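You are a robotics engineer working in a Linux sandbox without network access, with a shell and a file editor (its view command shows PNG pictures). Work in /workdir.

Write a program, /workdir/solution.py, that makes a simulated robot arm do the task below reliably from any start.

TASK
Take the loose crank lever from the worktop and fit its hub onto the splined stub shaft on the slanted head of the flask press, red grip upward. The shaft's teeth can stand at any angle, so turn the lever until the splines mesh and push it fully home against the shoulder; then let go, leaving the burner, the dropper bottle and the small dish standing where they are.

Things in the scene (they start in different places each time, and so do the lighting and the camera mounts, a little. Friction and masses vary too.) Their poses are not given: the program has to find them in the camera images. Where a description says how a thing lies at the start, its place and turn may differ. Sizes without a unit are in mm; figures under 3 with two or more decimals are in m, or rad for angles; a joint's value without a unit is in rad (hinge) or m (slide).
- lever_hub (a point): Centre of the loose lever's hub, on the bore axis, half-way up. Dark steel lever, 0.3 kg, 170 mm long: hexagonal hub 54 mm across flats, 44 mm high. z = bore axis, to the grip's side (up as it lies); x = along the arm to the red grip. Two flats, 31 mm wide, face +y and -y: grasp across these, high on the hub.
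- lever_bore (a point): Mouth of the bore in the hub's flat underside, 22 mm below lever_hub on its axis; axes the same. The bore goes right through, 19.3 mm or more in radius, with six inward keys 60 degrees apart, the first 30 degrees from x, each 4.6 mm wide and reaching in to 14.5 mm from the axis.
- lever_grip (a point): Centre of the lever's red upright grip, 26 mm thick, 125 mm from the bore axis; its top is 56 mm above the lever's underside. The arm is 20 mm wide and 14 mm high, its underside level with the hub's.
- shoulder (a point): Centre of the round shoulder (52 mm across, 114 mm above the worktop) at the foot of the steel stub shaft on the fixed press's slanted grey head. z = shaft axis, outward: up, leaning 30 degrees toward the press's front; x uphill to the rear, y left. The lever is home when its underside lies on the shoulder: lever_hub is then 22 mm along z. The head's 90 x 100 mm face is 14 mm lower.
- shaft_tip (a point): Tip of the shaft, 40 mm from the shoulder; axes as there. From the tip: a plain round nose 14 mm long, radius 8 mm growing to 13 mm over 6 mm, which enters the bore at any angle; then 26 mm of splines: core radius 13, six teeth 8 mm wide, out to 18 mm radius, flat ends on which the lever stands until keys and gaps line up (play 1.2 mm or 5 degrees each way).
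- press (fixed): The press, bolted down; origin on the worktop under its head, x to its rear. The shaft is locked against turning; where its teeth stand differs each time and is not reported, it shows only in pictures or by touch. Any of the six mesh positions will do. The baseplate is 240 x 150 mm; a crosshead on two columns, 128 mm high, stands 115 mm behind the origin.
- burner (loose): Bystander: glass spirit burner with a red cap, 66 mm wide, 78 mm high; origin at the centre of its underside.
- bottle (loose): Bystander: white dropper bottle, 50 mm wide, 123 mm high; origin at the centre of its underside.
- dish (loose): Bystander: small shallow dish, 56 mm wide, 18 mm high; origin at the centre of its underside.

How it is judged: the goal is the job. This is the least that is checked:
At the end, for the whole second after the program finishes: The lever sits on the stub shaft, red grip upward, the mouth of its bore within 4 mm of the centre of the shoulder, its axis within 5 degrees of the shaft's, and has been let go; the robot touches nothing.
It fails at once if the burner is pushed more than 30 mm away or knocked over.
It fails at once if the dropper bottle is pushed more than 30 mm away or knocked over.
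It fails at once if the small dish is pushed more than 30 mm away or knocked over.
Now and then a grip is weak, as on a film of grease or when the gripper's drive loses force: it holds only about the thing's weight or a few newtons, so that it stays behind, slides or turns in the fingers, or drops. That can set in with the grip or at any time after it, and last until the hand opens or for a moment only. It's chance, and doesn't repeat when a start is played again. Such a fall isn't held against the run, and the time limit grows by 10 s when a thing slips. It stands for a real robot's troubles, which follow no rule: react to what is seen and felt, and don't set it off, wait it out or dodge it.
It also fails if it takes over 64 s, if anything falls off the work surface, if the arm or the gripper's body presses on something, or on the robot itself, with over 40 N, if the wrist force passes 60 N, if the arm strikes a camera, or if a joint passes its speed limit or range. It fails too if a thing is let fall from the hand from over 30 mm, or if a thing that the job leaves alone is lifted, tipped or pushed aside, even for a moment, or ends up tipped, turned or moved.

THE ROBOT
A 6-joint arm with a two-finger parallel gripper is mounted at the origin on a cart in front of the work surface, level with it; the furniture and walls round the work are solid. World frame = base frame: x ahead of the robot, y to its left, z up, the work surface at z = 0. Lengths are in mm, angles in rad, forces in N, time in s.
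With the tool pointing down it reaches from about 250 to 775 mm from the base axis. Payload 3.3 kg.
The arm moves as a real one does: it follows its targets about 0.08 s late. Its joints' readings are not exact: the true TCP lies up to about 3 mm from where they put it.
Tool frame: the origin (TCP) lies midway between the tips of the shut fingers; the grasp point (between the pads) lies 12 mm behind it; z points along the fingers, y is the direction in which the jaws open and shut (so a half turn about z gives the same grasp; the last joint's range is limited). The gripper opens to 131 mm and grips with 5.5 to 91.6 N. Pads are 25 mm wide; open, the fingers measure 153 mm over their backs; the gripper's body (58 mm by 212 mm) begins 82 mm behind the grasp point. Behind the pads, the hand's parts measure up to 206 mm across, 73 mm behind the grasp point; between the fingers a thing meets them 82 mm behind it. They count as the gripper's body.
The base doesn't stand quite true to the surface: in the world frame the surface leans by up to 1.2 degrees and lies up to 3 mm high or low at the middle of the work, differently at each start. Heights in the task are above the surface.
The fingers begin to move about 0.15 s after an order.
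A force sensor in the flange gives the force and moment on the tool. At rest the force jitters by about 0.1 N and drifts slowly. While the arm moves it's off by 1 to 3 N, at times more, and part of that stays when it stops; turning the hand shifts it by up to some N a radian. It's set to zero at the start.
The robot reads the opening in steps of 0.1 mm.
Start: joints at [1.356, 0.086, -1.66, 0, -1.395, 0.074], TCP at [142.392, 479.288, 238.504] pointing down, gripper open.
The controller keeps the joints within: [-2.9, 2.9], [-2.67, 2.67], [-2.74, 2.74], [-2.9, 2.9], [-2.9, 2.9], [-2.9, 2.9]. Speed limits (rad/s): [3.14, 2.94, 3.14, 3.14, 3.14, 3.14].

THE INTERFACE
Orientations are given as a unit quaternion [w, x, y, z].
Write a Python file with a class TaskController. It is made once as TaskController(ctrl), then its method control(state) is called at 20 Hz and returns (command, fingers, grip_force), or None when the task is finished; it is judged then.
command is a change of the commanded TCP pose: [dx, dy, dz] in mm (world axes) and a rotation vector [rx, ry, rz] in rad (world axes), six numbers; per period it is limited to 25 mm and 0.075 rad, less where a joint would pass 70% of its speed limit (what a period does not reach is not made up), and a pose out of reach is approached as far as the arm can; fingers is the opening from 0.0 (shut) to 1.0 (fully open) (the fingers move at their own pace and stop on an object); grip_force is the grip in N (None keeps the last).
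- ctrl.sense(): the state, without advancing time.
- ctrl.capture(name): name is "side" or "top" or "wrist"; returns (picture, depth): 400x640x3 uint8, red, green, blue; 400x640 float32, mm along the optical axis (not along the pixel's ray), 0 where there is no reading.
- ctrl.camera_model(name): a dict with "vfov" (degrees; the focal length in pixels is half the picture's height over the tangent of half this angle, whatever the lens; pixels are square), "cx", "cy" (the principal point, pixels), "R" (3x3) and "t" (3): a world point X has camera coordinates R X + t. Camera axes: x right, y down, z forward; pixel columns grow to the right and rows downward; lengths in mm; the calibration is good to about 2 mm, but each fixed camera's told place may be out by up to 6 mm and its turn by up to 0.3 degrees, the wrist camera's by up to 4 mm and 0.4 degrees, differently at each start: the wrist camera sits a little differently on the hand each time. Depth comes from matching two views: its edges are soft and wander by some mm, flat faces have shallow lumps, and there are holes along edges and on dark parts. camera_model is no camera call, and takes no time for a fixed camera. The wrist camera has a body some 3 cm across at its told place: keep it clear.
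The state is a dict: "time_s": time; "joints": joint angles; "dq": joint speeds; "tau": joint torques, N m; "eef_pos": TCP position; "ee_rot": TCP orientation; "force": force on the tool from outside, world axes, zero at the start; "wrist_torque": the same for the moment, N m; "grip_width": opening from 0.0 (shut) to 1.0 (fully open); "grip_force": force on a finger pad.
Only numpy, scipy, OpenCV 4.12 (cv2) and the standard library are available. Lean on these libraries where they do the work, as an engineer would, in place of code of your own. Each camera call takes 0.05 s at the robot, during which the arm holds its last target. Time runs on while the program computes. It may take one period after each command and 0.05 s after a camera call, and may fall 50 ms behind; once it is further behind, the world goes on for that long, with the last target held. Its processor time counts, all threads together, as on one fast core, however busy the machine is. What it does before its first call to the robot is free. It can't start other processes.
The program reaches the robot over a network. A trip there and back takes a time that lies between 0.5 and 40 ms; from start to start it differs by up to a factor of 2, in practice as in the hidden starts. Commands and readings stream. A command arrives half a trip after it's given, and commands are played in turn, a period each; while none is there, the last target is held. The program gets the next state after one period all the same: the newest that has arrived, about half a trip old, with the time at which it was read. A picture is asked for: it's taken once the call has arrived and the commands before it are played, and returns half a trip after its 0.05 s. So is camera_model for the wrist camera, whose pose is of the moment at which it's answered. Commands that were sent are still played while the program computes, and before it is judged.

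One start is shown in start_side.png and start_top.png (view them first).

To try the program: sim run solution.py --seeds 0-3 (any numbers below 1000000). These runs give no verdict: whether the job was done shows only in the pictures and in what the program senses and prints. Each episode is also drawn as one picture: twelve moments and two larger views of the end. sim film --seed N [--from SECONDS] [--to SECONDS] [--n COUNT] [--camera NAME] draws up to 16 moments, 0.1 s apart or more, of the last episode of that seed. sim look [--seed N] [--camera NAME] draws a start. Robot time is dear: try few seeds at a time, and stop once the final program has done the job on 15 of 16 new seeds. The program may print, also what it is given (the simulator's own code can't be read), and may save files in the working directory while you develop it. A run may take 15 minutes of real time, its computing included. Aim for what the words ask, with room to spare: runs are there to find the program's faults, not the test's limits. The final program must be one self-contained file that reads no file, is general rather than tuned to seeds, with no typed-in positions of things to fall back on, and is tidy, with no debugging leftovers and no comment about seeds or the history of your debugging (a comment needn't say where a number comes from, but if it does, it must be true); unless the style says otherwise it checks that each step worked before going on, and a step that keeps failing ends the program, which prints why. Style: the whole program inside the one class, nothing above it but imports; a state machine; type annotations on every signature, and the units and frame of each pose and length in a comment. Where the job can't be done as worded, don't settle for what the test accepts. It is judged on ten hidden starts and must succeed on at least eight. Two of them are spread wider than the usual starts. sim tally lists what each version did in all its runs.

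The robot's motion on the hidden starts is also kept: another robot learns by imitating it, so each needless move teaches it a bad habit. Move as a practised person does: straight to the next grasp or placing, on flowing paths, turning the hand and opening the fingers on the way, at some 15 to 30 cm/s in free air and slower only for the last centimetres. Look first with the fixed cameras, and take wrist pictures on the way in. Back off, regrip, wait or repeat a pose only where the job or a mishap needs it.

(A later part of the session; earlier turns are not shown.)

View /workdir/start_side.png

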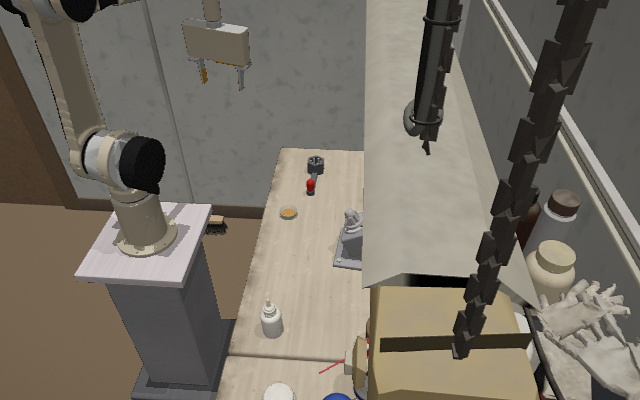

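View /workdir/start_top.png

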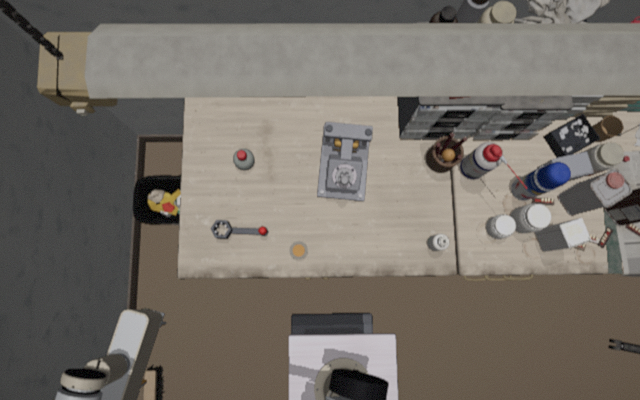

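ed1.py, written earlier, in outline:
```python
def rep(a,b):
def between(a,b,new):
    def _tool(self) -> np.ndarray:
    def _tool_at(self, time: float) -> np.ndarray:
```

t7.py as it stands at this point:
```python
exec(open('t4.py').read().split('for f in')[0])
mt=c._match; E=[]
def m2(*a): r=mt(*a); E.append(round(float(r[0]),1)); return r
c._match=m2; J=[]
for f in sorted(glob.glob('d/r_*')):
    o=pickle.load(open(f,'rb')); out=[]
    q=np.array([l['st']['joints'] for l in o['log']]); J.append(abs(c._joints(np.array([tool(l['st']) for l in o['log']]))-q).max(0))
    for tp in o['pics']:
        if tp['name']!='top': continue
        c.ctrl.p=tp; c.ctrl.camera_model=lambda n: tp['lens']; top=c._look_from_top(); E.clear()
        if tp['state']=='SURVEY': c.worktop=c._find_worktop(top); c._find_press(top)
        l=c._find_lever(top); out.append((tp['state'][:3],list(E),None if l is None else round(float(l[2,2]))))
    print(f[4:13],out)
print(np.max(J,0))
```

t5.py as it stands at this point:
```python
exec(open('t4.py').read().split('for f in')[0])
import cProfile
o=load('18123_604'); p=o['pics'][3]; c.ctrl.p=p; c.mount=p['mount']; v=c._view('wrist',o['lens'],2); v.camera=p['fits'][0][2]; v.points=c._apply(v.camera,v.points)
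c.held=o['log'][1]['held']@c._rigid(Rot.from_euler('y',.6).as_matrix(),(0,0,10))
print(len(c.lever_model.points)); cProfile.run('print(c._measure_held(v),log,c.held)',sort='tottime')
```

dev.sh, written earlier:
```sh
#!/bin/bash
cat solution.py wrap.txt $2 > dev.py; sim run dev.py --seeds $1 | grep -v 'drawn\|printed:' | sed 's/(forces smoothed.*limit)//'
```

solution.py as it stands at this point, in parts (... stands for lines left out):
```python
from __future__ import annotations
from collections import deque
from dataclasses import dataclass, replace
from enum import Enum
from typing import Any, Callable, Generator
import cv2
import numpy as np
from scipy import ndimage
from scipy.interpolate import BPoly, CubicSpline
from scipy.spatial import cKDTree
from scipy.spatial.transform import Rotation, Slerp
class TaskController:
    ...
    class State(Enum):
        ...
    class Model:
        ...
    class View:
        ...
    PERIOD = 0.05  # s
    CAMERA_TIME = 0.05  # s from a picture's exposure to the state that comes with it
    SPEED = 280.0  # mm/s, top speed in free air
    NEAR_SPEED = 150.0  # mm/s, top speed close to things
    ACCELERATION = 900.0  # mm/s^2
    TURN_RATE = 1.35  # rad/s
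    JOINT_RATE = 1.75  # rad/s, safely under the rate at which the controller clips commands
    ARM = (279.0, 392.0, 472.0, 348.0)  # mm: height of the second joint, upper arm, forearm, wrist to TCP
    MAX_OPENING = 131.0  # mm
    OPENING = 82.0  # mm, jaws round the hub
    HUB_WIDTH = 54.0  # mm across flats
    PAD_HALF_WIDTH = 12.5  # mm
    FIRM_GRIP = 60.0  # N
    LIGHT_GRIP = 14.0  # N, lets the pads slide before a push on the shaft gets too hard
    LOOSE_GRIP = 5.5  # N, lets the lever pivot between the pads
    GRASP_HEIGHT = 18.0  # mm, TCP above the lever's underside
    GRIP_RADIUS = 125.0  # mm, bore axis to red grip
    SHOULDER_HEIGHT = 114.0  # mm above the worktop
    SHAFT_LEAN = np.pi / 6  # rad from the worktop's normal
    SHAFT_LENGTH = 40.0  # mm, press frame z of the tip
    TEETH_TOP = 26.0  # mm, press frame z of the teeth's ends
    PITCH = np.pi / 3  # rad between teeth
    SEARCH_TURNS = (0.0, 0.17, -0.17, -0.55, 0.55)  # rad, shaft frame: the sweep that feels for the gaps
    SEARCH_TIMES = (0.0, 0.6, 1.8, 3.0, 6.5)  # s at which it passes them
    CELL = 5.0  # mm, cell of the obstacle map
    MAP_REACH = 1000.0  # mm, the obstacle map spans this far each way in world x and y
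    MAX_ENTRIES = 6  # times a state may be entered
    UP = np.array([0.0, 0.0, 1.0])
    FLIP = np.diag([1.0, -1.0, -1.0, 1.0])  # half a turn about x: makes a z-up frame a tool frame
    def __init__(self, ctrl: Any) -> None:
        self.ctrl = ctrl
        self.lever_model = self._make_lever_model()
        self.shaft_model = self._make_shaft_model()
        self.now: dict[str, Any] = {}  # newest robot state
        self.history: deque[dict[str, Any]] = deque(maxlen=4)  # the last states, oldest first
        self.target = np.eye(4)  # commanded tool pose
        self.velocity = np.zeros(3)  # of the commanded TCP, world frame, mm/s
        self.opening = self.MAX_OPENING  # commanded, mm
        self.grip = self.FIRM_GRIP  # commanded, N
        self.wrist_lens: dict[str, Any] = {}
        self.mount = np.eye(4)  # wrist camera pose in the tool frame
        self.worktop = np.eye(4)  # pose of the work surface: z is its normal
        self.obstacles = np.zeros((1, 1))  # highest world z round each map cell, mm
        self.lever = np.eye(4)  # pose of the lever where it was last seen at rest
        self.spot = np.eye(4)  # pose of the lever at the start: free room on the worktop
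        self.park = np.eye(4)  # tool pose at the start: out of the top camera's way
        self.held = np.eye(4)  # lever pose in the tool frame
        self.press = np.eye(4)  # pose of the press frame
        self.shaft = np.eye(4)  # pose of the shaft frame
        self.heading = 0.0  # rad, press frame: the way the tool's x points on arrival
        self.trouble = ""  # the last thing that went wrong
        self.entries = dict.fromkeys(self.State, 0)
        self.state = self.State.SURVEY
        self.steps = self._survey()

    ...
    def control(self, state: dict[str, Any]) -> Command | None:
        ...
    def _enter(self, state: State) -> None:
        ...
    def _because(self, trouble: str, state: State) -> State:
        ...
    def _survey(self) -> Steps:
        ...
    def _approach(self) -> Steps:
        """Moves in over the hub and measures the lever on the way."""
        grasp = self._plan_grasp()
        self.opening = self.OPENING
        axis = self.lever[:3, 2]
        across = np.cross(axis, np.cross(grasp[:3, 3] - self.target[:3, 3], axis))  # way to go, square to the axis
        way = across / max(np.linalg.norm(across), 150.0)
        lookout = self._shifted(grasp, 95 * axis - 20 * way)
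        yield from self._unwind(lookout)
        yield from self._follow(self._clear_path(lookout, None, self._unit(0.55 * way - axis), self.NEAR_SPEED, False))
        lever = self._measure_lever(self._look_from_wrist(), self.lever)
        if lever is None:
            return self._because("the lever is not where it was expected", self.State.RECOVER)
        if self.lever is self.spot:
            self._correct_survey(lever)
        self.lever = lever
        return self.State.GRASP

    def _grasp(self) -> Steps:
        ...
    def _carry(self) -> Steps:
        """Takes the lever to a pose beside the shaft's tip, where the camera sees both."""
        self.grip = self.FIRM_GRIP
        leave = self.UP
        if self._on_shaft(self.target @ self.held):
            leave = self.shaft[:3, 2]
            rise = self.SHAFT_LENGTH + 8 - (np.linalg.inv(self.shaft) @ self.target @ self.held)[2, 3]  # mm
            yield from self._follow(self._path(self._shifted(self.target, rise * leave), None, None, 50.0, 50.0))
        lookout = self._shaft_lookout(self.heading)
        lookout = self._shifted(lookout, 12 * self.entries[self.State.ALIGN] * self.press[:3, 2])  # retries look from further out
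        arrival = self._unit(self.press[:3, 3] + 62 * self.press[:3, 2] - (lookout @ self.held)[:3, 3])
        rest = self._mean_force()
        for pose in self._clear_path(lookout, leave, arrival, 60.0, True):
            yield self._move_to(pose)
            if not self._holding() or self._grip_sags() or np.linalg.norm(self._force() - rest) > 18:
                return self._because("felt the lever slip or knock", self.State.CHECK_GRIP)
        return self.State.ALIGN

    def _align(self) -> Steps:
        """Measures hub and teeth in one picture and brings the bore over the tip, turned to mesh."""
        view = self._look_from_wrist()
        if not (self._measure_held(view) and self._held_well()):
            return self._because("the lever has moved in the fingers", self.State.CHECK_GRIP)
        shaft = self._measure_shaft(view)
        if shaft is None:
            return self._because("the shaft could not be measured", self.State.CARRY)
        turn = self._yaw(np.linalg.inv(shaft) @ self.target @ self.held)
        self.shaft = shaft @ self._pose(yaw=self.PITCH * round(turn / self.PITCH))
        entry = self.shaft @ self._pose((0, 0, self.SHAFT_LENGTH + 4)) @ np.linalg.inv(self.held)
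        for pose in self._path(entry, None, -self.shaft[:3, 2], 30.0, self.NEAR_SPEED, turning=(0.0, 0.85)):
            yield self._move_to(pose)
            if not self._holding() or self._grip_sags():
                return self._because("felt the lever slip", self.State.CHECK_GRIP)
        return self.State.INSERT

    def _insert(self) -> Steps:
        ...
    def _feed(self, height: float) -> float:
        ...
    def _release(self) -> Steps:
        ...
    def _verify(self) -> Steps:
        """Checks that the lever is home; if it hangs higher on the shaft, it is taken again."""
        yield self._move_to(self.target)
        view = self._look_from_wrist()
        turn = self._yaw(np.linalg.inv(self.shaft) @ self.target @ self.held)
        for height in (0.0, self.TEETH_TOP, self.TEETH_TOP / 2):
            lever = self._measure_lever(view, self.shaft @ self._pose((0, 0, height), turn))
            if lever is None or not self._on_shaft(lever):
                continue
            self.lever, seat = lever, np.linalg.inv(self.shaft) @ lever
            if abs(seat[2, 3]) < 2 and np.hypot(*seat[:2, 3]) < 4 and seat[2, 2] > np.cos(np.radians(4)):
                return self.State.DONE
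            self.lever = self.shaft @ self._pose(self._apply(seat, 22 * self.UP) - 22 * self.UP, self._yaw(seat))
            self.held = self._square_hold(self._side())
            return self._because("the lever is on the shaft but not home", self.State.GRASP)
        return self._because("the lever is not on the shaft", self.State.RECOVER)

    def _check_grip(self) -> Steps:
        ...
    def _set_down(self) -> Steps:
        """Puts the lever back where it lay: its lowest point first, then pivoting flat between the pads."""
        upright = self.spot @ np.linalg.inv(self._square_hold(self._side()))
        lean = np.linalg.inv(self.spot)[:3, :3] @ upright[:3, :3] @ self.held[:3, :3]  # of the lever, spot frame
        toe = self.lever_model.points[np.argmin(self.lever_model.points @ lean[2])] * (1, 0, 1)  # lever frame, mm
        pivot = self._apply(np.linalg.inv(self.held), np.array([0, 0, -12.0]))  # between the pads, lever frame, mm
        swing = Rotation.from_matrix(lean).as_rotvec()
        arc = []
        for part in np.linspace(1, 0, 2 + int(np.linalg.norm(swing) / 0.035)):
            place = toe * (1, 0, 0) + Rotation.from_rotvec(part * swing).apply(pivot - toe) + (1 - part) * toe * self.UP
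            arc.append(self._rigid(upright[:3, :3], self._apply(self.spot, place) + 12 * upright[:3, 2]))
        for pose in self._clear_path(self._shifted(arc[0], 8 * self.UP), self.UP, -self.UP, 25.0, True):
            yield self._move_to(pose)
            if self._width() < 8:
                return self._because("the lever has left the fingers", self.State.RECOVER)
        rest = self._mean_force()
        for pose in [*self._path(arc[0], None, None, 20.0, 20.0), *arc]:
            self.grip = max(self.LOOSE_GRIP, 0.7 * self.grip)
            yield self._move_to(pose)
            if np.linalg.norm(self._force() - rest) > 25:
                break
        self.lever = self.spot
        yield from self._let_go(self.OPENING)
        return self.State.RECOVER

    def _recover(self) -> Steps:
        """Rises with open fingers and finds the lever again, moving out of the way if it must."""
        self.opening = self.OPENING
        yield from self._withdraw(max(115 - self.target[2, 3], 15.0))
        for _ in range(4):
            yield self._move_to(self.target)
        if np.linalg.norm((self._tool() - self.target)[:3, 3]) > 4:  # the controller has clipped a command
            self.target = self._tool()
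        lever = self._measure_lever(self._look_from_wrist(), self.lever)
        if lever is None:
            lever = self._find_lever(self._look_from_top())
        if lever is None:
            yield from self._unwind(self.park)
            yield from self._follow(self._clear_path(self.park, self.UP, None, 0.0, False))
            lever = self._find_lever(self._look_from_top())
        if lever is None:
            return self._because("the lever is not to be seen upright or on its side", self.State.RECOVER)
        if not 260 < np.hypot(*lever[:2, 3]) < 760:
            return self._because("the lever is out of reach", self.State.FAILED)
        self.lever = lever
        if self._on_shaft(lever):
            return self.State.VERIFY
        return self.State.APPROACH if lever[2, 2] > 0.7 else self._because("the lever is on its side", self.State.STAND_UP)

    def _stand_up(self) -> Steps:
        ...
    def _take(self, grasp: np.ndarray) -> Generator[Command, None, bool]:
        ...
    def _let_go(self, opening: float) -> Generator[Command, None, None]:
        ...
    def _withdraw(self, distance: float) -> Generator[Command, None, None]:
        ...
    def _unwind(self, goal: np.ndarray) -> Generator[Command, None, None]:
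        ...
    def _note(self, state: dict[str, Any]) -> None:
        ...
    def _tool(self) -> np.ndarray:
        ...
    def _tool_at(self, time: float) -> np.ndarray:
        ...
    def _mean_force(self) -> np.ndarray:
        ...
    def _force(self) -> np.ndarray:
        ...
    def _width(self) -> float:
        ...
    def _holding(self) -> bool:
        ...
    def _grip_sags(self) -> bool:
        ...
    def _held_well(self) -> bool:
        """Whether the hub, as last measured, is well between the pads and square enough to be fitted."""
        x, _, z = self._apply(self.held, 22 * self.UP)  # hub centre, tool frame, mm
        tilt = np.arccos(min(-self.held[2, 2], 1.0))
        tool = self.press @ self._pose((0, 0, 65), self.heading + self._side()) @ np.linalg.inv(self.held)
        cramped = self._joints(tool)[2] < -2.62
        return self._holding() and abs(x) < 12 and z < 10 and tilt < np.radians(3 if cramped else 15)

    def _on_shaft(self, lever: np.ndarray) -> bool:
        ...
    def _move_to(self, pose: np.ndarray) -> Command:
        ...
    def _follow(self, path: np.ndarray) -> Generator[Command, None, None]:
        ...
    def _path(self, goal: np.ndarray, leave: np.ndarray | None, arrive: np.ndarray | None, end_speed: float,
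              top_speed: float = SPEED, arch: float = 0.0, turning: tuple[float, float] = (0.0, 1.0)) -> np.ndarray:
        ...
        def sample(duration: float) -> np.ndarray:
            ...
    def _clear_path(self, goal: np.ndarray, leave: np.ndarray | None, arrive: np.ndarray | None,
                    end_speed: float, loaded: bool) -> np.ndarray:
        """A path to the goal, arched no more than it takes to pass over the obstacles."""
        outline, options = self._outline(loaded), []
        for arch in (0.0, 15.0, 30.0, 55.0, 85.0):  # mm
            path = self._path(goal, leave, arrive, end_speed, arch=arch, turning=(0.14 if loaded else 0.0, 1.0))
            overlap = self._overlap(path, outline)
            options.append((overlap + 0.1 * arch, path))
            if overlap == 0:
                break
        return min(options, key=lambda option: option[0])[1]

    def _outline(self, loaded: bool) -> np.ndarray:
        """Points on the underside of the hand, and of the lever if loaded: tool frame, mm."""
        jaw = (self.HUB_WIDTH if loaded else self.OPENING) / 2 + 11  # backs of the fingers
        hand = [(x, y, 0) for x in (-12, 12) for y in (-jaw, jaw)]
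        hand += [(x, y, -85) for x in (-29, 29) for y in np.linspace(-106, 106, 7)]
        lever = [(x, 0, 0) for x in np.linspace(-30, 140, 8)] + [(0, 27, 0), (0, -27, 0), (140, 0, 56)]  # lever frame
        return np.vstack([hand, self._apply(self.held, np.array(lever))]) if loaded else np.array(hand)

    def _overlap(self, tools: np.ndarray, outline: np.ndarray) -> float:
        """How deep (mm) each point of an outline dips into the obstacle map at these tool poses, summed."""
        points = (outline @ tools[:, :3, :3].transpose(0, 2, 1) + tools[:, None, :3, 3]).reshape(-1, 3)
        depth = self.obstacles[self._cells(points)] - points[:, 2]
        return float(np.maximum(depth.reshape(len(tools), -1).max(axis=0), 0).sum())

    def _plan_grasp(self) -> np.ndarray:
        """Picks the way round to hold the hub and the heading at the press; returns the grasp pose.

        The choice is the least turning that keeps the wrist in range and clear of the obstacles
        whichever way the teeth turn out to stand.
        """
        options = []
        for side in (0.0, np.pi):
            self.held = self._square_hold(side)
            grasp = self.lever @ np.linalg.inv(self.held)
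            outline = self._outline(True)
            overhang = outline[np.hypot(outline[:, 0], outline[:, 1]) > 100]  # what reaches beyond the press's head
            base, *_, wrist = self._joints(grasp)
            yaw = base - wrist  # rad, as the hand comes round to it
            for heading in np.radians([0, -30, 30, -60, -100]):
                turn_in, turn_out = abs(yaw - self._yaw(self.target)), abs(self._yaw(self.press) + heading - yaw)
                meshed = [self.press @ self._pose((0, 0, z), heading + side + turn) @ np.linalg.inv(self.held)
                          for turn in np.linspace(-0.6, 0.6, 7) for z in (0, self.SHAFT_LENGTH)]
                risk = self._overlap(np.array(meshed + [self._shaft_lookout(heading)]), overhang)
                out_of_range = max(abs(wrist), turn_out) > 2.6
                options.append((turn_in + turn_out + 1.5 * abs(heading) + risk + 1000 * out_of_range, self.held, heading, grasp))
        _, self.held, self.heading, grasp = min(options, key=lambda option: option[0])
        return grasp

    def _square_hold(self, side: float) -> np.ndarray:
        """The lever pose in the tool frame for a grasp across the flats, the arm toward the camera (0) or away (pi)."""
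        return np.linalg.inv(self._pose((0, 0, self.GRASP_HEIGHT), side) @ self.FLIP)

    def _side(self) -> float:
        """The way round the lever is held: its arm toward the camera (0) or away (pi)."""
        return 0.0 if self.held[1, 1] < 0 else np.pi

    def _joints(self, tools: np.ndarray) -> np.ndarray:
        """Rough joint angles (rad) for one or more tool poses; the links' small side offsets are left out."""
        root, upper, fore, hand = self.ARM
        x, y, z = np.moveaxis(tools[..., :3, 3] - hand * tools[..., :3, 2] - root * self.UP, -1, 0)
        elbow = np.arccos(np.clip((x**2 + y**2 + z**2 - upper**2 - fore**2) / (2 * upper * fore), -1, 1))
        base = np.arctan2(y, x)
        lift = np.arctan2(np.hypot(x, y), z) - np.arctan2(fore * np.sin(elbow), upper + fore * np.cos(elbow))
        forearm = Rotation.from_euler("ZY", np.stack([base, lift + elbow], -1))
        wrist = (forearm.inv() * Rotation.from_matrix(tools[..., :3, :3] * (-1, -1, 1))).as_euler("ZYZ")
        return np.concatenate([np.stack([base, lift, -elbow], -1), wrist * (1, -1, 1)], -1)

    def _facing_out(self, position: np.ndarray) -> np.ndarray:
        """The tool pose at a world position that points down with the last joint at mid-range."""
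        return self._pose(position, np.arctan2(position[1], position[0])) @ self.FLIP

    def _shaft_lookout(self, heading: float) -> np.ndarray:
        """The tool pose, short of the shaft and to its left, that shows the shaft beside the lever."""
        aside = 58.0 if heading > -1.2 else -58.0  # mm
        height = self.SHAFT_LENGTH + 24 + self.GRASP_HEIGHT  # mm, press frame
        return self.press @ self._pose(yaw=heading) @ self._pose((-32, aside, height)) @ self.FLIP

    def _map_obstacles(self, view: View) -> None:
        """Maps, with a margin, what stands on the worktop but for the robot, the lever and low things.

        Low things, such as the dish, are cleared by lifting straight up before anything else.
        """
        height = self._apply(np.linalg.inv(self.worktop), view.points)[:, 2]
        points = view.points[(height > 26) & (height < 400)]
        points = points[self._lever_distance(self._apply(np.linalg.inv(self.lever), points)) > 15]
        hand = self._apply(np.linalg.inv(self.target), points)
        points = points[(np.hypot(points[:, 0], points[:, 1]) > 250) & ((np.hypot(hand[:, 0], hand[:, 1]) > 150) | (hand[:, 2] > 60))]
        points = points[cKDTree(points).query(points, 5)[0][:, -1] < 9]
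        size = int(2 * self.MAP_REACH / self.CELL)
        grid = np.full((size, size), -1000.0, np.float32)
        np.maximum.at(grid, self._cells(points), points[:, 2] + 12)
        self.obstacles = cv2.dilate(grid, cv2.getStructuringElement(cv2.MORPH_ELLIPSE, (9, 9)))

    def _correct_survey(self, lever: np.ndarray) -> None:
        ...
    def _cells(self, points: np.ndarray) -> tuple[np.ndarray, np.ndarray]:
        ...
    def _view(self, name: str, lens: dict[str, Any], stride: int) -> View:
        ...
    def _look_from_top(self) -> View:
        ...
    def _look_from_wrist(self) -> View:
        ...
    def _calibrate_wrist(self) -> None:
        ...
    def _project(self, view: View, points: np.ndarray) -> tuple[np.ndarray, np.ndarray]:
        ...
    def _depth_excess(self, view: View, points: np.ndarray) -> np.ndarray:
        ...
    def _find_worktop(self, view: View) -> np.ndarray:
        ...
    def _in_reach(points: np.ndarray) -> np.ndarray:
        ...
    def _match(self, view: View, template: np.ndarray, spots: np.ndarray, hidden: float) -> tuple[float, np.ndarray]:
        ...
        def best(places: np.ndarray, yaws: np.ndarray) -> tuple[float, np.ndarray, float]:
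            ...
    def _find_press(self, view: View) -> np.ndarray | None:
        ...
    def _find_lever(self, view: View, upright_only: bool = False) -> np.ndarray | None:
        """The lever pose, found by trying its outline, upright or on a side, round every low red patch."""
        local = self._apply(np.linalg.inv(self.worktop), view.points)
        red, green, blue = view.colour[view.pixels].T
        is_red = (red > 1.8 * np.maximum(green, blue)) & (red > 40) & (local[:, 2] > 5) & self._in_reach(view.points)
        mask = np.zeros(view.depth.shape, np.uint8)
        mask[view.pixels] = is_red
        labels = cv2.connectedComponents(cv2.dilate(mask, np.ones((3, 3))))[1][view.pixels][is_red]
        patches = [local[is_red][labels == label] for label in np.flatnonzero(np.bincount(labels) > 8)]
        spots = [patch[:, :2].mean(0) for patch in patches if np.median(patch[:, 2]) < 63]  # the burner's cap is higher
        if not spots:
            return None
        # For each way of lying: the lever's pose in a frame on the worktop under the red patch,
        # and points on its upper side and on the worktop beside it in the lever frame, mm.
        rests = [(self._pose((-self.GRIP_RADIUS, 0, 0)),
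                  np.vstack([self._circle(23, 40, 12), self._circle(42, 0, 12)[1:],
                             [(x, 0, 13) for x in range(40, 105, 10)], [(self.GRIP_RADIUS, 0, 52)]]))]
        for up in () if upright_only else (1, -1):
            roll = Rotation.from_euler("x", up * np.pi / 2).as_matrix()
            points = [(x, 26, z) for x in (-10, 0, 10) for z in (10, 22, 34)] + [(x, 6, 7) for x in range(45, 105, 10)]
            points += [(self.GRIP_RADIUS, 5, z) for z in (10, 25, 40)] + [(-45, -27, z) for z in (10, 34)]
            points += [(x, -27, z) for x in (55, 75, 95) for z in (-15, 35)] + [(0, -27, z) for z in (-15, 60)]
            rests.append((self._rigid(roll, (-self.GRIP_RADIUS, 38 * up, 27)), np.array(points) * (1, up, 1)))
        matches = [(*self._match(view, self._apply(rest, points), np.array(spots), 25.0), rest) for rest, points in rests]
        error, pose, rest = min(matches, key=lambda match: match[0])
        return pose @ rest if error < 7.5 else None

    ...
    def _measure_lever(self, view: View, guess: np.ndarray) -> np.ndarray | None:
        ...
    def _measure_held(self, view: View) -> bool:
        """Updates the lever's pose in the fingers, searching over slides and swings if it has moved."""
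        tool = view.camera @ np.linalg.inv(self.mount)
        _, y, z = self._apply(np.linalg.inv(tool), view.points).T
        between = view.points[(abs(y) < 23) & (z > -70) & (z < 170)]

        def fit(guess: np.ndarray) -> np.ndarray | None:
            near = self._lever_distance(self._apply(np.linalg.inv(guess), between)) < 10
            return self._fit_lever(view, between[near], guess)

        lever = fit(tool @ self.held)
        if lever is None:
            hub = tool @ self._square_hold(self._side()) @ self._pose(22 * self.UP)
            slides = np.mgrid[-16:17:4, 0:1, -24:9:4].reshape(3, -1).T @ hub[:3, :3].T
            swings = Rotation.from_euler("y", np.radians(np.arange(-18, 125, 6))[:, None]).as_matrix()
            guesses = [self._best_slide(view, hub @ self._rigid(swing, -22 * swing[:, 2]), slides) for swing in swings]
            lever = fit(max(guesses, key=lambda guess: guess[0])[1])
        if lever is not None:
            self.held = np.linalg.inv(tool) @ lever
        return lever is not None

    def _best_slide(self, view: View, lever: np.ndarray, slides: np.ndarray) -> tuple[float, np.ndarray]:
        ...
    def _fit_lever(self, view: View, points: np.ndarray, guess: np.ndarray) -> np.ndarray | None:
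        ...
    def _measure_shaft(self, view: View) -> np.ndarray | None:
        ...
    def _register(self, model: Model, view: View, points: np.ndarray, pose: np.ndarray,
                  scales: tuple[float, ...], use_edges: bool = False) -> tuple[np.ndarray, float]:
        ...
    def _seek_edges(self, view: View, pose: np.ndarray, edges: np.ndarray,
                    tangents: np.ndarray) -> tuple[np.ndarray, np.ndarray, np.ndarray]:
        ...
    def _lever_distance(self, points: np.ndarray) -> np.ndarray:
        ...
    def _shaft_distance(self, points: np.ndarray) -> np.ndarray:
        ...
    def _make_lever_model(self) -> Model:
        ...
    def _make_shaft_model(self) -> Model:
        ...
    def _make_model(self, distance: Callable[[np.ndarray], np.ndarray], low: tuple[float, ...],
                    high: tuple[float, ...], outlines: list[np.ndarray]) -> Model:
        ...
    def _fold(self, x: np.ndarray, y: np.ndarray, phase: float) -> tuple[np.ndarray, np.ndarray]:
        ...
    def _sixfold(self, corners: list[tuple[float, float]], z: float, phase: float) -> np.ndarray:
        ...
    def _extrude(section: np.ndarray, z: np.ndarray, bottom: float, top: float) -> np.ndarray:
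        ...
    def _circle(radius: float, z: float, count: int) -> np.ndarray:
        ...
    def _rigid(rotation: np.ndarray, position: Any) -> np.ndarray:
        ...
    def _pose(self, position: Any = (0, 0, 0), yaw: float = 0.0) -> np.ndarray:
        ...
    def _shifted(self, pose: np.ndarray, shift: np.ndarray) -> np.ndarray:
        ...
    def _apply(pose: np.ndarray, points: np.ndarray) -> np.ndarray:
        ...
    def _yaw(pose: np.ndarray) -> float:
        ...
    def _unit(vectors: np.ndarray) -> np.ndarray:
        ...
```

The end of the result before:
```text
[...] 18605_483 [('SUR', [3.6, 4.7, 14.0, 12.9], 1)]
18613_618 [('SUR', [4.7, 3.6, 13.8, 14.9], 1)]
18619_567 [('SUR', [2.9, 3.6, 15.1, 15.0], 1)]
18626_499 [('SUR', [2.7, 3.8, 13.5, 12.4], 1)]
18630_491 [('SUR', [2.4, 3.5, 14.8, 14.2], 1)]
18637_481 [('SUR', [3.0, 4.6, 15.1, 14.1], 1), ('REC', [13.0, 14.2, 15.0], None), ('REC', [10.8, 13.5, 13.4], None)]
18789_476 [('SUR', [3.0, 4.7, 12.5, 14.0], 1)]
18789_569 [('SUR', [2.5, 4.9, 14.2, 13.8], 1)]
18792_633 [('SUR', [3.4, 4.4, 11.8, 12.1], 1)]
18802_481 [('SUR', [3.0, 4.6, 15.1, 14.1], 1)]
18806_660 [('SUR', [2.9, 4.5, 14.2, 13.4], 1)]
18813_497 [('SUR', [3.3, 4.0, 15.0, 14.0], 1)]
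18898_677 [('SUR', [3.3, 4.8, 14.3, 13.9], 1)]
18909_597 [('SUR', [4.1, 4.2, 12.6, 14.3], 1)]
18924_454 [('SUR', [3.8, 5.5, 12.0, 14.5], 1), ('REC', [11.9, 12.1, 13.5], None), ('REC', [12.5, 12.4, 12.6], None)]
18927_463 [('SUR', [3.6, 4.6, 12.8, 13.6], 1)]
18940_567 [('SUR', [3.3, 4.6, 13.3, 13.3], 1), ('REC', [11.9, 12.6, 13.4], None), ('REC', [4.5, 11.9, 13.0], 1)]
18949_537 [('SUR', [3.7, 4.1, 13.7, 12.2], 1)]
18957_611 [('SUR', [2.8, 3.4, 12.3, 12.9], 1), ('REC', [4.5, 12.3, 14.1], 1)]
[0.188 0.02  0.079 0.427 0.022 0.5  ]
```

```bash
cd /workdir; python3 - <<'E'
import ed1
from ed1 import *
rep("error < 7.5","error < 9"); rep("[:, 2]) < 63]","[:, 2]) < 65]")
rep("        base = np.arctan2(y, x)\n","        base = np.arctan2(y, x) + np.arctan2(offset, np.hypot(x, y))\n")
rep("root, upper, fore, hand = self.ARM","root, upper, fore, hand, offset = self.ARM")
rep("348.0)  # mm: height of the second joint, upper arm, forearm, wrist to TCP","348.0, 37.0)  # mm: second joint's height, upper arm, forearm, hand, side offset")
rep("tool poses; the links' small side offsets are left out.","tool poses, the wrist taken as spherical.")
open('solution.py','w').write(ed1.s)
E
OMP_NUM_THREADS=1 python3 t7.py | tail -1
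cat > injC.txt <<'E'
    def _carry(s):
        if s.entries[s.State.CARRY]==1:
            sg=np.random.default_rng().choice([-1,1])
            yield from s._withdraw(45.0)
            g=s._shifted(s.target,5*s.UP)@s._rigid(Rotation.from_euler('x',sg*1.0).as_matrix(),(0,0,0))
            if s._joints(g)[2]<-2.55 or g[1,2]>0.3: g=s._shifted(s.target,5*s.UP)@s._rigid(Rotation.from_euler('x',-sg*1.0).as_matrix(),(0,0,0))
            yield from s._follow(s._path(g,None,None,0.0))
            yield from s._let_go(131.0)
            for _ in range(10): yield s._move_to(s.target)
            yield from s._follow(s._path(s._facing_out(s.target[:3,3]+90*s.UP),s.UP,None,0.0))
            return s.State.RECOVER
        return (yield from super()._carry())
E
./dev.sh 49-52 injC.txt
```

```text
[0.065 0.02  0.079 0.037 0.083 0.026]
seed 49: ran (16.04 s, 0.31 s of it while the program computed)
  peaks : {'wrist_N': 23.96, 'joint_speed': 0.4}
    Lever fitted.
    APPROACH@0.0 GRASP@2.2 CARRY@3.4 RECOVER@7.1 APPROACH@7.7 GRASP@8.6 CARRY@9.8 ALIGN@11.1 INSERT@11.8 RELEASE@13.7 VERIFY@14.6 DONE@14.7
    held [  0.19   0.11 -17.2 ] [-179.83   -0.08    0.08] final [ 1.28 -1.27  0.3 ] [-0.38  0.07 -0.11] shares [0.76, 0.76, 0.81, 0.91, 0.82, 0.68] head 0 d/r_19107_563.pkl
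seed 50: stopped at 3.82 s: the arm or the gripper's body pressed on something with over 40 N (gripper body/arm wrist3 on press_c6) (3.82 s, 0.57 s of it while the program computed)
  peaks : {'wrist_N': 45.19, 'joint_speed': 0.2}
seed 51: ran (16.19 s, 0.38 s of it while the program computed)
  peaks : {'wrist_N': 11.45, 'joint_speed': 0.4}
    Lever fitted.
    APPROACH@0.0 GRASP@2.3 CARRY@3.5 RECOVER@7.2 APPROACH@7.8 GRASP@8.5 CARRY@9.7 ALIGN@11.0 INSERT@11.8 RELEASE@13.9 VERIFY@14.8 DONE@14.9
    held [  0.14   0.01 -17.6 ] [-179.56    0.16    0.1 ] final [ 0.4  -1.14  0.14] [-0.51  0.28 -0.27] shares [0.82, 0.71, 0.77, 0.89, 0.82, 0.68] head 0 d/r_19104_607.pkl
seed 52: ran (16.37 s, 0.42 s of it while the program computed)
  peaks : {'wrist_N': 26.49, 'joint_speed': 0.38}
    Lever fitted.
    APPROACH@0.0 GRASP@2.8 CARRY@4.0 RECOVER@7.6 APPROACH@8.2 GRASP@8.8 CARRY@10.0 ALIGN@11.4 INSERT@12.1 RELEASE@14.0 VERIFY@14.9 DONE@15.1
    held [  0.64   0.24 -17.33] [-179.86   -0.17   -0.16] final [ 0.96 -0.59  0.32] [-0.06  0.25  0.08] shares [0.8, 0.72, 0.8, 0.89, 0.8, 0.71] head 0 d/r_19108_514.pkl
4 run
```

```bash
cd /workdir; sim film --seed 50 --from 2.0 --to 3.8 --n 8 --camera top; sim look --seed 50 --camera top; ls -t pics | head -8
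```

```text
picture: /workdir/pics/part_1_50.png
picture: /workdir/pics/look_9.png
look_9.png
part_1_50.png
film_66_52.png
film_66_51.png
film_66_50.png
film_66_49.png
part_0_41.png
film_62_48.png
```

View /workdir/pics/film_66_50.png

View /workdir/pics/look_9.png

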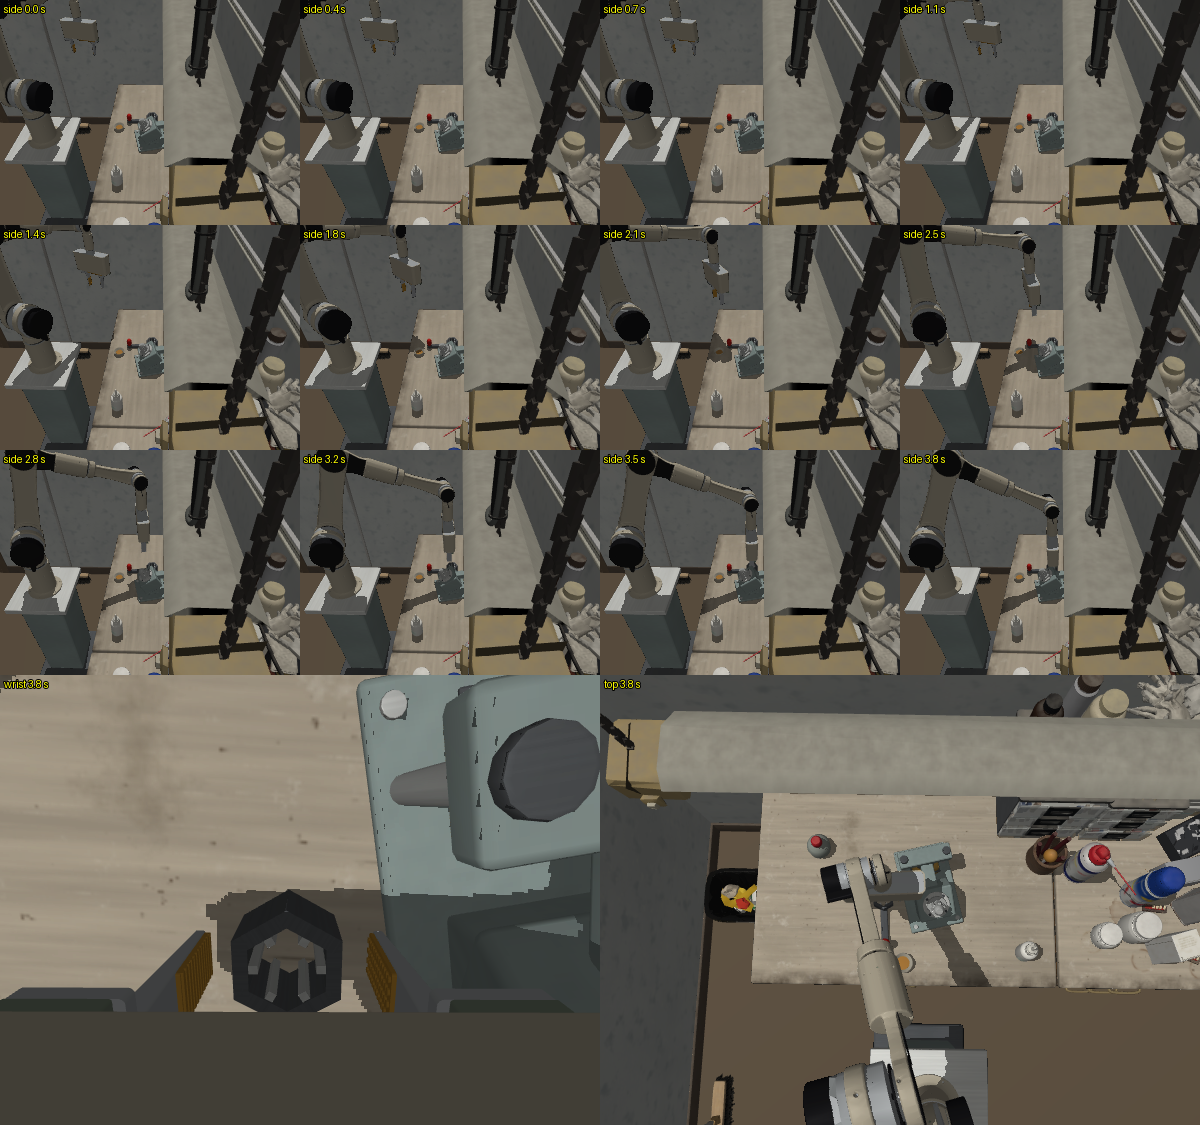

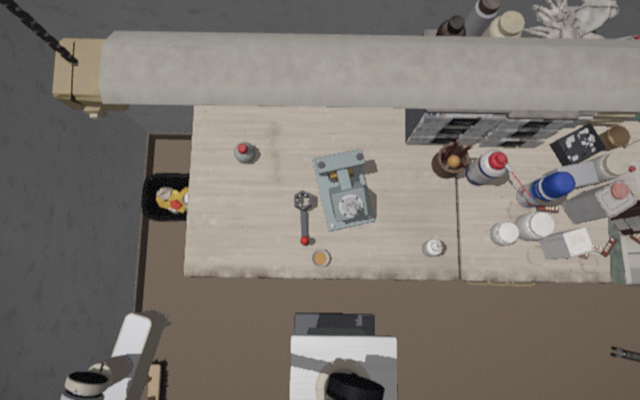

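```bash
cd /workdir; for s in $(seq 100 179); do echo $s $(sim look --seed $s --camera top | cut -d' ' -f2); done > looks.txt; python3 -c "
import cv2,numpy as np
im=[cv2.putText(cv2.resize(cv2.imread(l.split()[1])[95:290,175:475],(240,156),interpolation=cv2.INTER_AREA),l.split()[0],(3,14),0,.5,(255,0,0),2) for l in open('looks.txt')]
cv2.imwrite('m.png',np.vstack([np.hstack(im[i:i+8]) for i in range(0,80,8)]))"
```

View /workdir/m.png

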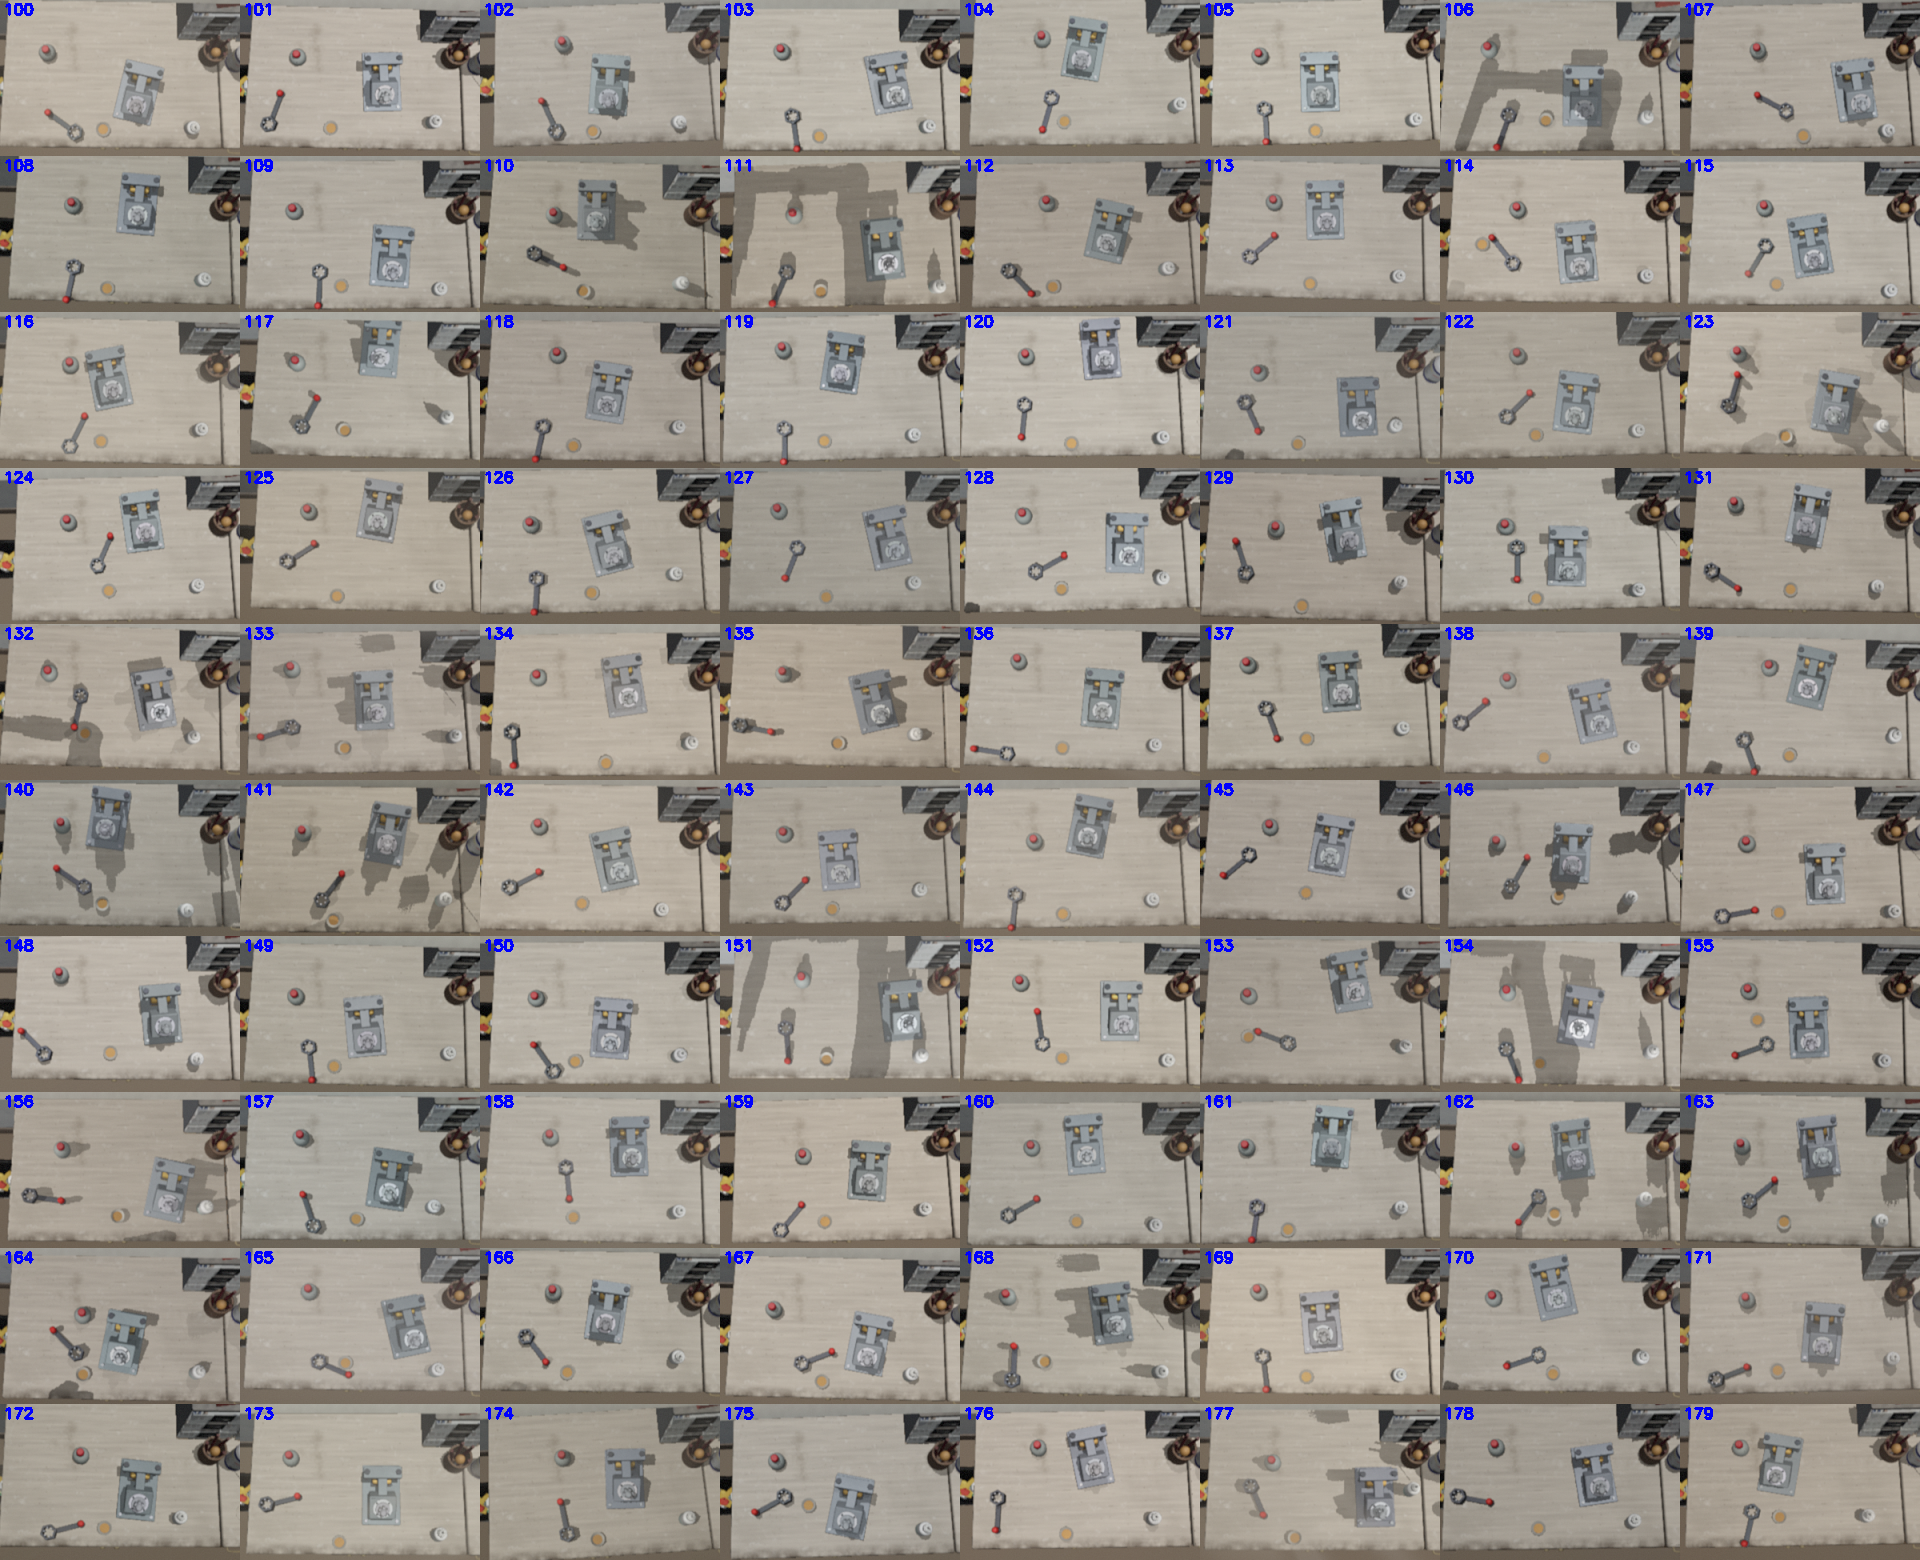

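```bash
cd /workdir; python3 - <<'E'
import ed1
from ed1 import *
rep("OPENING = 82.0","OPENING = 78.0")
rep("        self.heading = 0.0","        self.side = 0.0  # rad, lever frame: the way the tool's x points in the grasp\n        self.heading = 0.0")
between("    def _side(self)","    def _joints(","")
ed1.s=ed1.s.replace("self._square_hold(self._side())","self._square_hold()").replace("self.heading + self._side()","self.heading - self.side")
between("    def _plan_grasp(","    def _joints(",'''    def _plan_grasp(self) -> np.ndarray:
        """Picks the flats to hold the hub by and the heading at the press; returns the grasp pose.

        The choice is the least turning that keeps the wrist in range and the hand clear of the
        obstacles, whichever way the teeth turn out to stand. The flats beside the arm are preferred;
        the others serve where the wide hand would otherwise strike something.
        """
        options, start = [], self._yaw(self.target)
        for self.side in np.radians([0, 180, 60, 120, -60, -120]):
            self.held = self._square_hold()
            grasp = self.lever @ np.linalg.inv(self.held)
            base, *_, wrist = self._joints(grasp)
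            yaw = base - wrist  # rad, as the hand comes round to it
            cost = abs(yaw - start) + 4 * (abs(np.sin(self.side)) > 0.5) + self._overlap(grasp[None], self._outline(False))
            outline = self._outline(True)
            overhang = outline[np.hypot(outline[:, 0], outline[:, 1]) > 100]  # what reaches beyond the press's head
            for self.heading in np.radians([0, -30, 30, -60, -100]):
                turn = abs(self._yaw(self.press) + self.heading - yaw)
                meshed = [self.press @ self._pose((0, 0, z), self.heading - self.side + mesh) @ np.linalg.inv(self.held)
                          for mesh in np.linspace(-0.6, 0.6, 7) for z in (0, self.SHAFT_LENGTH)]
                risk = self._overlap(np.array(meshed + [self._shaft_lookout()]), overhang)
                out_of_range = max(abs(wrist), turn) > 2.6
                options.append((cost + turn + 1.5 * abs(self.heading) + risk + 1000 * out_of_range, self.side, self.heading))
        _, self.side, self.heading = min(options)
        self.held = self._square_hold()
        return self.lever @ np.linalg.inv(self.held)

    def _square_hold(self) -> np.ndarray:
        """The lever pose in the tool frame for a square grasp across the chosen flats."""
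        return np.linalg.inv(self._pose((0, 0, self.GRASP_HEIGHT), self.side) @ self.FLIP)

    def _keep_fingers_clear(self, view: View) -> None:
        """Moves the planned grasp up the hub if something low lies where the fingertips would come down."""
        x, y, z = self._apply(self.held @ np.linalg.inv(self.lever), view.points).T  # tool frame at the grasp, mm
        under = z[(abs(x) < self.PAD_HALF_WIDTH + 6) & (abs(y) > 36) & (abs(y) < self.OPENING / 2 + 18) & (z > -15)]
        if len(under) > 10:
            self.held = self._shifted(self.held, np.clip(8 - np.sort(under)[10], 0, 8) * self.UP)

''')
rep('''        lever = self._measure_lever(self._look_from_wrist(), self.lever)
        if lever is None:
            return self._because("the lever is not where''','''        view = self._look_from_wrist()
        lever = self._measure_lever(view, self.lever)
        if lever is None:
            return self._because("the lever is not where''')
rep("        self.lever = lever\n        return self.State.GRASP","        self.lever = lever\n        self._keep_fingers_clear(view)\n        return self.State.GRASP")
rep("self._shaft_lookout(self.heading)","self._shaft_lookout()")
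between("    def _shaft_lookout","    def _map_obstacles",'''    def _shaft_lookout(self) -> np.ndarray:
        """The tool pose, short of the shaft and to one side, that shows the shaft beside the lever."""
        aside = 58.0 if self.heading > -1.2 else -58.0  # mm, the side that the lever comes from
        if np.cos(self.side - np.sign(aside) * self.PITCH) > 0.9:  # the lever's arm would hide the shaft
            aside = -aside
        height = self.SHAFT_LENGTH + 24 + self.GRASP_HEIGHT  # mm, press frame
        return self.press @ self._pose(yaw=self.heading) @ self._pose((-32, aside, height)) @ self.FLIP

''')
between("            hub = tool @ self._square_hold","            lever = fit(max(",'''            hub = self._apply(self._square_hold(), 22 * self.UP)  # tool frame, mm
            slides = np.mgrid[-16:17:4, 0:1, -8:25:4].reshape(3, -1).T @ tool[:3, :3].T
            droops = -np.sign(np.cos(self.side)) * np.radians(np.arange(-18, 125, 6))  # about the jaws' axis
            guesses = [self._best_slide(view, tool @ self._rigid(swing, hub - swing @ hub) @ self._square_hold(), slides)
                       for swing in Rotation.from_euler("y", droops[:, None]).as_matrix()]
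''')
rep("@ lean[2])] * (1, 0, 1)","@ lean[2])]")
rep("            place = toe * (1, 0, 0) + Rotation.from_rotvec(part * swing).apply(pivot - toe) + (1 - part) * toe * self.UP",
    "            place = toe * (1, 1, 1 - part) + Rotation.from_rotvec(part * swing).apply(pivot - toe)  # spot frame, mm")
rep('''        for arch in (0.0, 15.0, 30.0, 55.0, 85.0):  # mm
            path = self._path(goal, leave, arrive, end_speed, arch=arch, turning=(0.14 if loaded else 0.0, 1.0))''',
'''        for arch in (0.0, 15.0, 30.0, 55.0, 85.0):  # mm
            turning = (0.14 + arch / 400, 1.0) if loaded else (0.0, 1.0 - arch / 400)
            path = self._path(goal, leave, arrive, end_speed, arch=arch, turning=turning)''')
rep("(x, y, -85) for x in (-29, 29) for y in np.linspace(-106, 106, 7)]","(x, y, -85 if abs(y) < 90 else -94) for x in (-29, 29) for y in np.linspace(-106, 106, 9)]")
open('solution.py','w').write(ed1.s)
t=open('wrap.txt').read().replace("'head %.0f'%np.degrees(s.heading)","'head %.0f side %.0f'%(np.degrees(s.heading),np.degrees(s.side)),'arch',s.arch").replace("s.shares=[]","s.shares=[]; s.arch=[]").replace("    def inject(s,r): return r","""    def _clear_path(s,g,l,a,e,loaded):
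        r=super()._clear_path(g,l,a,e,loaded); s.arch.append((round(float(r[:,2,3].max()-max(r[0,2,3],r[-1,2,3]))),round(s._overlap(r,s._outline(loaded))))); return r
    def inject(s,r): return r""").replace("'shares',s.shares,","'minshare',min(s.shares+[1]),"); open('wrap.txt','w').write(t)
E
python3 t5.py | head -6; for s in 50 115 130 155 164 116 109 165; do ./dev.sh $s & sleep 1; wait; done
```

```text
20673
True [(0.36, 1.24), (0.87, 0.02)] [[ 1.     0.002  0.001  0.484]
 [ 0.002 -1.    -0.004  0.055]
 [ 0.001  0.004 -1.    18.044]
 [ 0.     0.     0.     1.   ]]
         12096 function calls (12076 primitive calls) in 0.162 seconds
seed 50: ran (11.17 s, 0.16 s of it while the program computed)
  peaks : {'wrist_N': 20.56, 'joint_speed': 0.39}
    Lever fitted.
    APPROACH@0.0 GRASP@2.6 CARRY@3.8 ALIGN@6.4 INSERT@7.1 RELEASE@8.8 VERIFY@9.7 DONE@9.9
    held [  1.07   0.1  -20.53] [59.26  0.34  0.03] final [0.76 0.6  0.47] [ 0.24 -0.05 -0.8 ] minshare 0.74 head 0 side -60 arch [(0, 0), (0, 0)] d/r_19498_526.pkl
1 run
seed 115: ran (10.53 s, 0.08 s of it while the program computed)
  peaks : {'wrist_N': 27.95, 'joint_speed': 0.48}
    Lever fitted.
    APPROACH@0.0 GRASP@2.3 CARRY@3.5 ALIGN@5.5 INSERT@6.4 RELEASE@8.2 VERIFY@9.1 DONE@9.2
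    held [ -0.68   0.2  -17.75] [59.62 -0.13 -0.01] final [0.22 0.07 0.11] [ 0.02 -0.02 -0.41] minshare 0.74 head 0 side -60 arch [(0, 0), (0, 0)] d/r_19526_482.pkl
1 run
seed 130: ran (9.84 s, 0.09 s of it while the program computed)
  peaks : {'wrist_N': 28.2, 'joint_speed': 0.54}
    Lever fitted.
    APPROACH@0.0 GRASP@2.4 CARRY@3.5 ALIGN@5.1 INSERT@5.8 RELEASE@7.5 VERIFY@8.4 DONE@8.5
    held [ -0.56   0.16 -21.11] [120.04  -0.02   0.1 ] final [ 1.42  0.13 -0.07] [ 0.43 -0.19 -0.47] minshare 0.69 head 0 side -120 arch [(0, 0), (0, 0)] d/r_19560_457.pkl
1 run
seed 155: ran (10.77 s, 0.09 s of it while the program computed)
  peaks : {'wrist_N': 13.92, 'joint_speed': 0.45}
    Lever fitted.
    APPROACH@0.0 GRASP@2.2 CARRY@3.4 ALIGN@5.9 INSERT@6.7 RELEASE@8.4 VERIFY@9.3 DONE@9.5
    held [  0.07   0.04 -17.26] [-0.17  0.2  -0.15] final [-0.65  0.78  0.62] [-0.45  0.14  0.48] minshare 0.69 head 0 side 0 arch [(0, 0), (0, 0)] d/r_19593_469.pkl
1 run
seed 164: ran (10.07 s, 0.28 s of it while the program computed)
  peaks : {'wrist_N': 21.85, 'joint_speed': 0.56}
    Lever fitted.
    APPROACH@0.0 GRASP@2.2 CARRY@3.5 ALIGN@4.9 INSERT@5.8 RELEASE@7.8 VERIFY@8.7 DONE@8.8
    held [  0.19   0.16 -17.17] [ 0.52  0.21 -0.11] final [-1.39  0.2   0.15] [-0.1   0.18  0.09] minshare 0.72 head 0 side 0 arch [(0, 0), (0, 0)] d/r_19627_478.pkl
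1 run
seed 116: ran (9.84 s, 0.14 s of it while the program computed)
  peaks : {'wrist_N': 11.43, 'joint_speed': 0.46}
    Lever fitted.
    APPROACH@0.0 GRASP@2.3 CARRY@3.5 ALIGN@4.7 INSERT@5.5 RELEASE@7.5 VERIFY@8.4 DONE@8.5
    held [ -0.2    0.16 -17.45] [-0.06  0.02  0.04] final [-1.11  1.57 -0.16] [-0.34 -0.07  0.37] minshare 0.72 head 0 side 0 arch [(0, 0), (0, 0)] d/r_19650_574.pkl
1 run
seed 109: ran (9.93 s, 0.27 s of it while the program computed)
  peaks : {'wrist_N': 25.21, 'joint_speed': 0.42}
    Lever fitted.
    APPROACH@0.0 GRASP@2.1 CARRY@3.3 ALIGN@4.8 INSERT@5.6 RELEASE@7.6 VERIFY@8.5 DONE@8.6
    held [ -0.62   0.05 -16.28] [179.74  -0.31   0.06] final [ 0.56 -0.98 -0.14] [-0.11  0.01 -0.05] minshare 0.69 head 0 side 180 arch [(0, 0), (0, 0)] d/r_19671_445.pkl
1 run
seed 165: ran (10.35 s, 0.1 s of it while the program computed)
  peaks : {'wrist_N': 18.35, 'joint_speed': 0.2}
    Lever fitted.
    APPROACH@0.0 GRASP@2.0 CARRY@3.2 ALIGN@5.3 INSERT@6.1 RELEASE@8.0 VERIFY@8.9 DONE@9.0
    held [  0.15  -0.04 -17.82] [-179.81    0.02    0.17] final [ 0.2  -0.56 -0.02] [-0.16  0.3  -0.26] minshare 0.68 head -30 side 180 arch [(0, 0), (0, 0)] d/r_19692_499.pkl
1 run
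```

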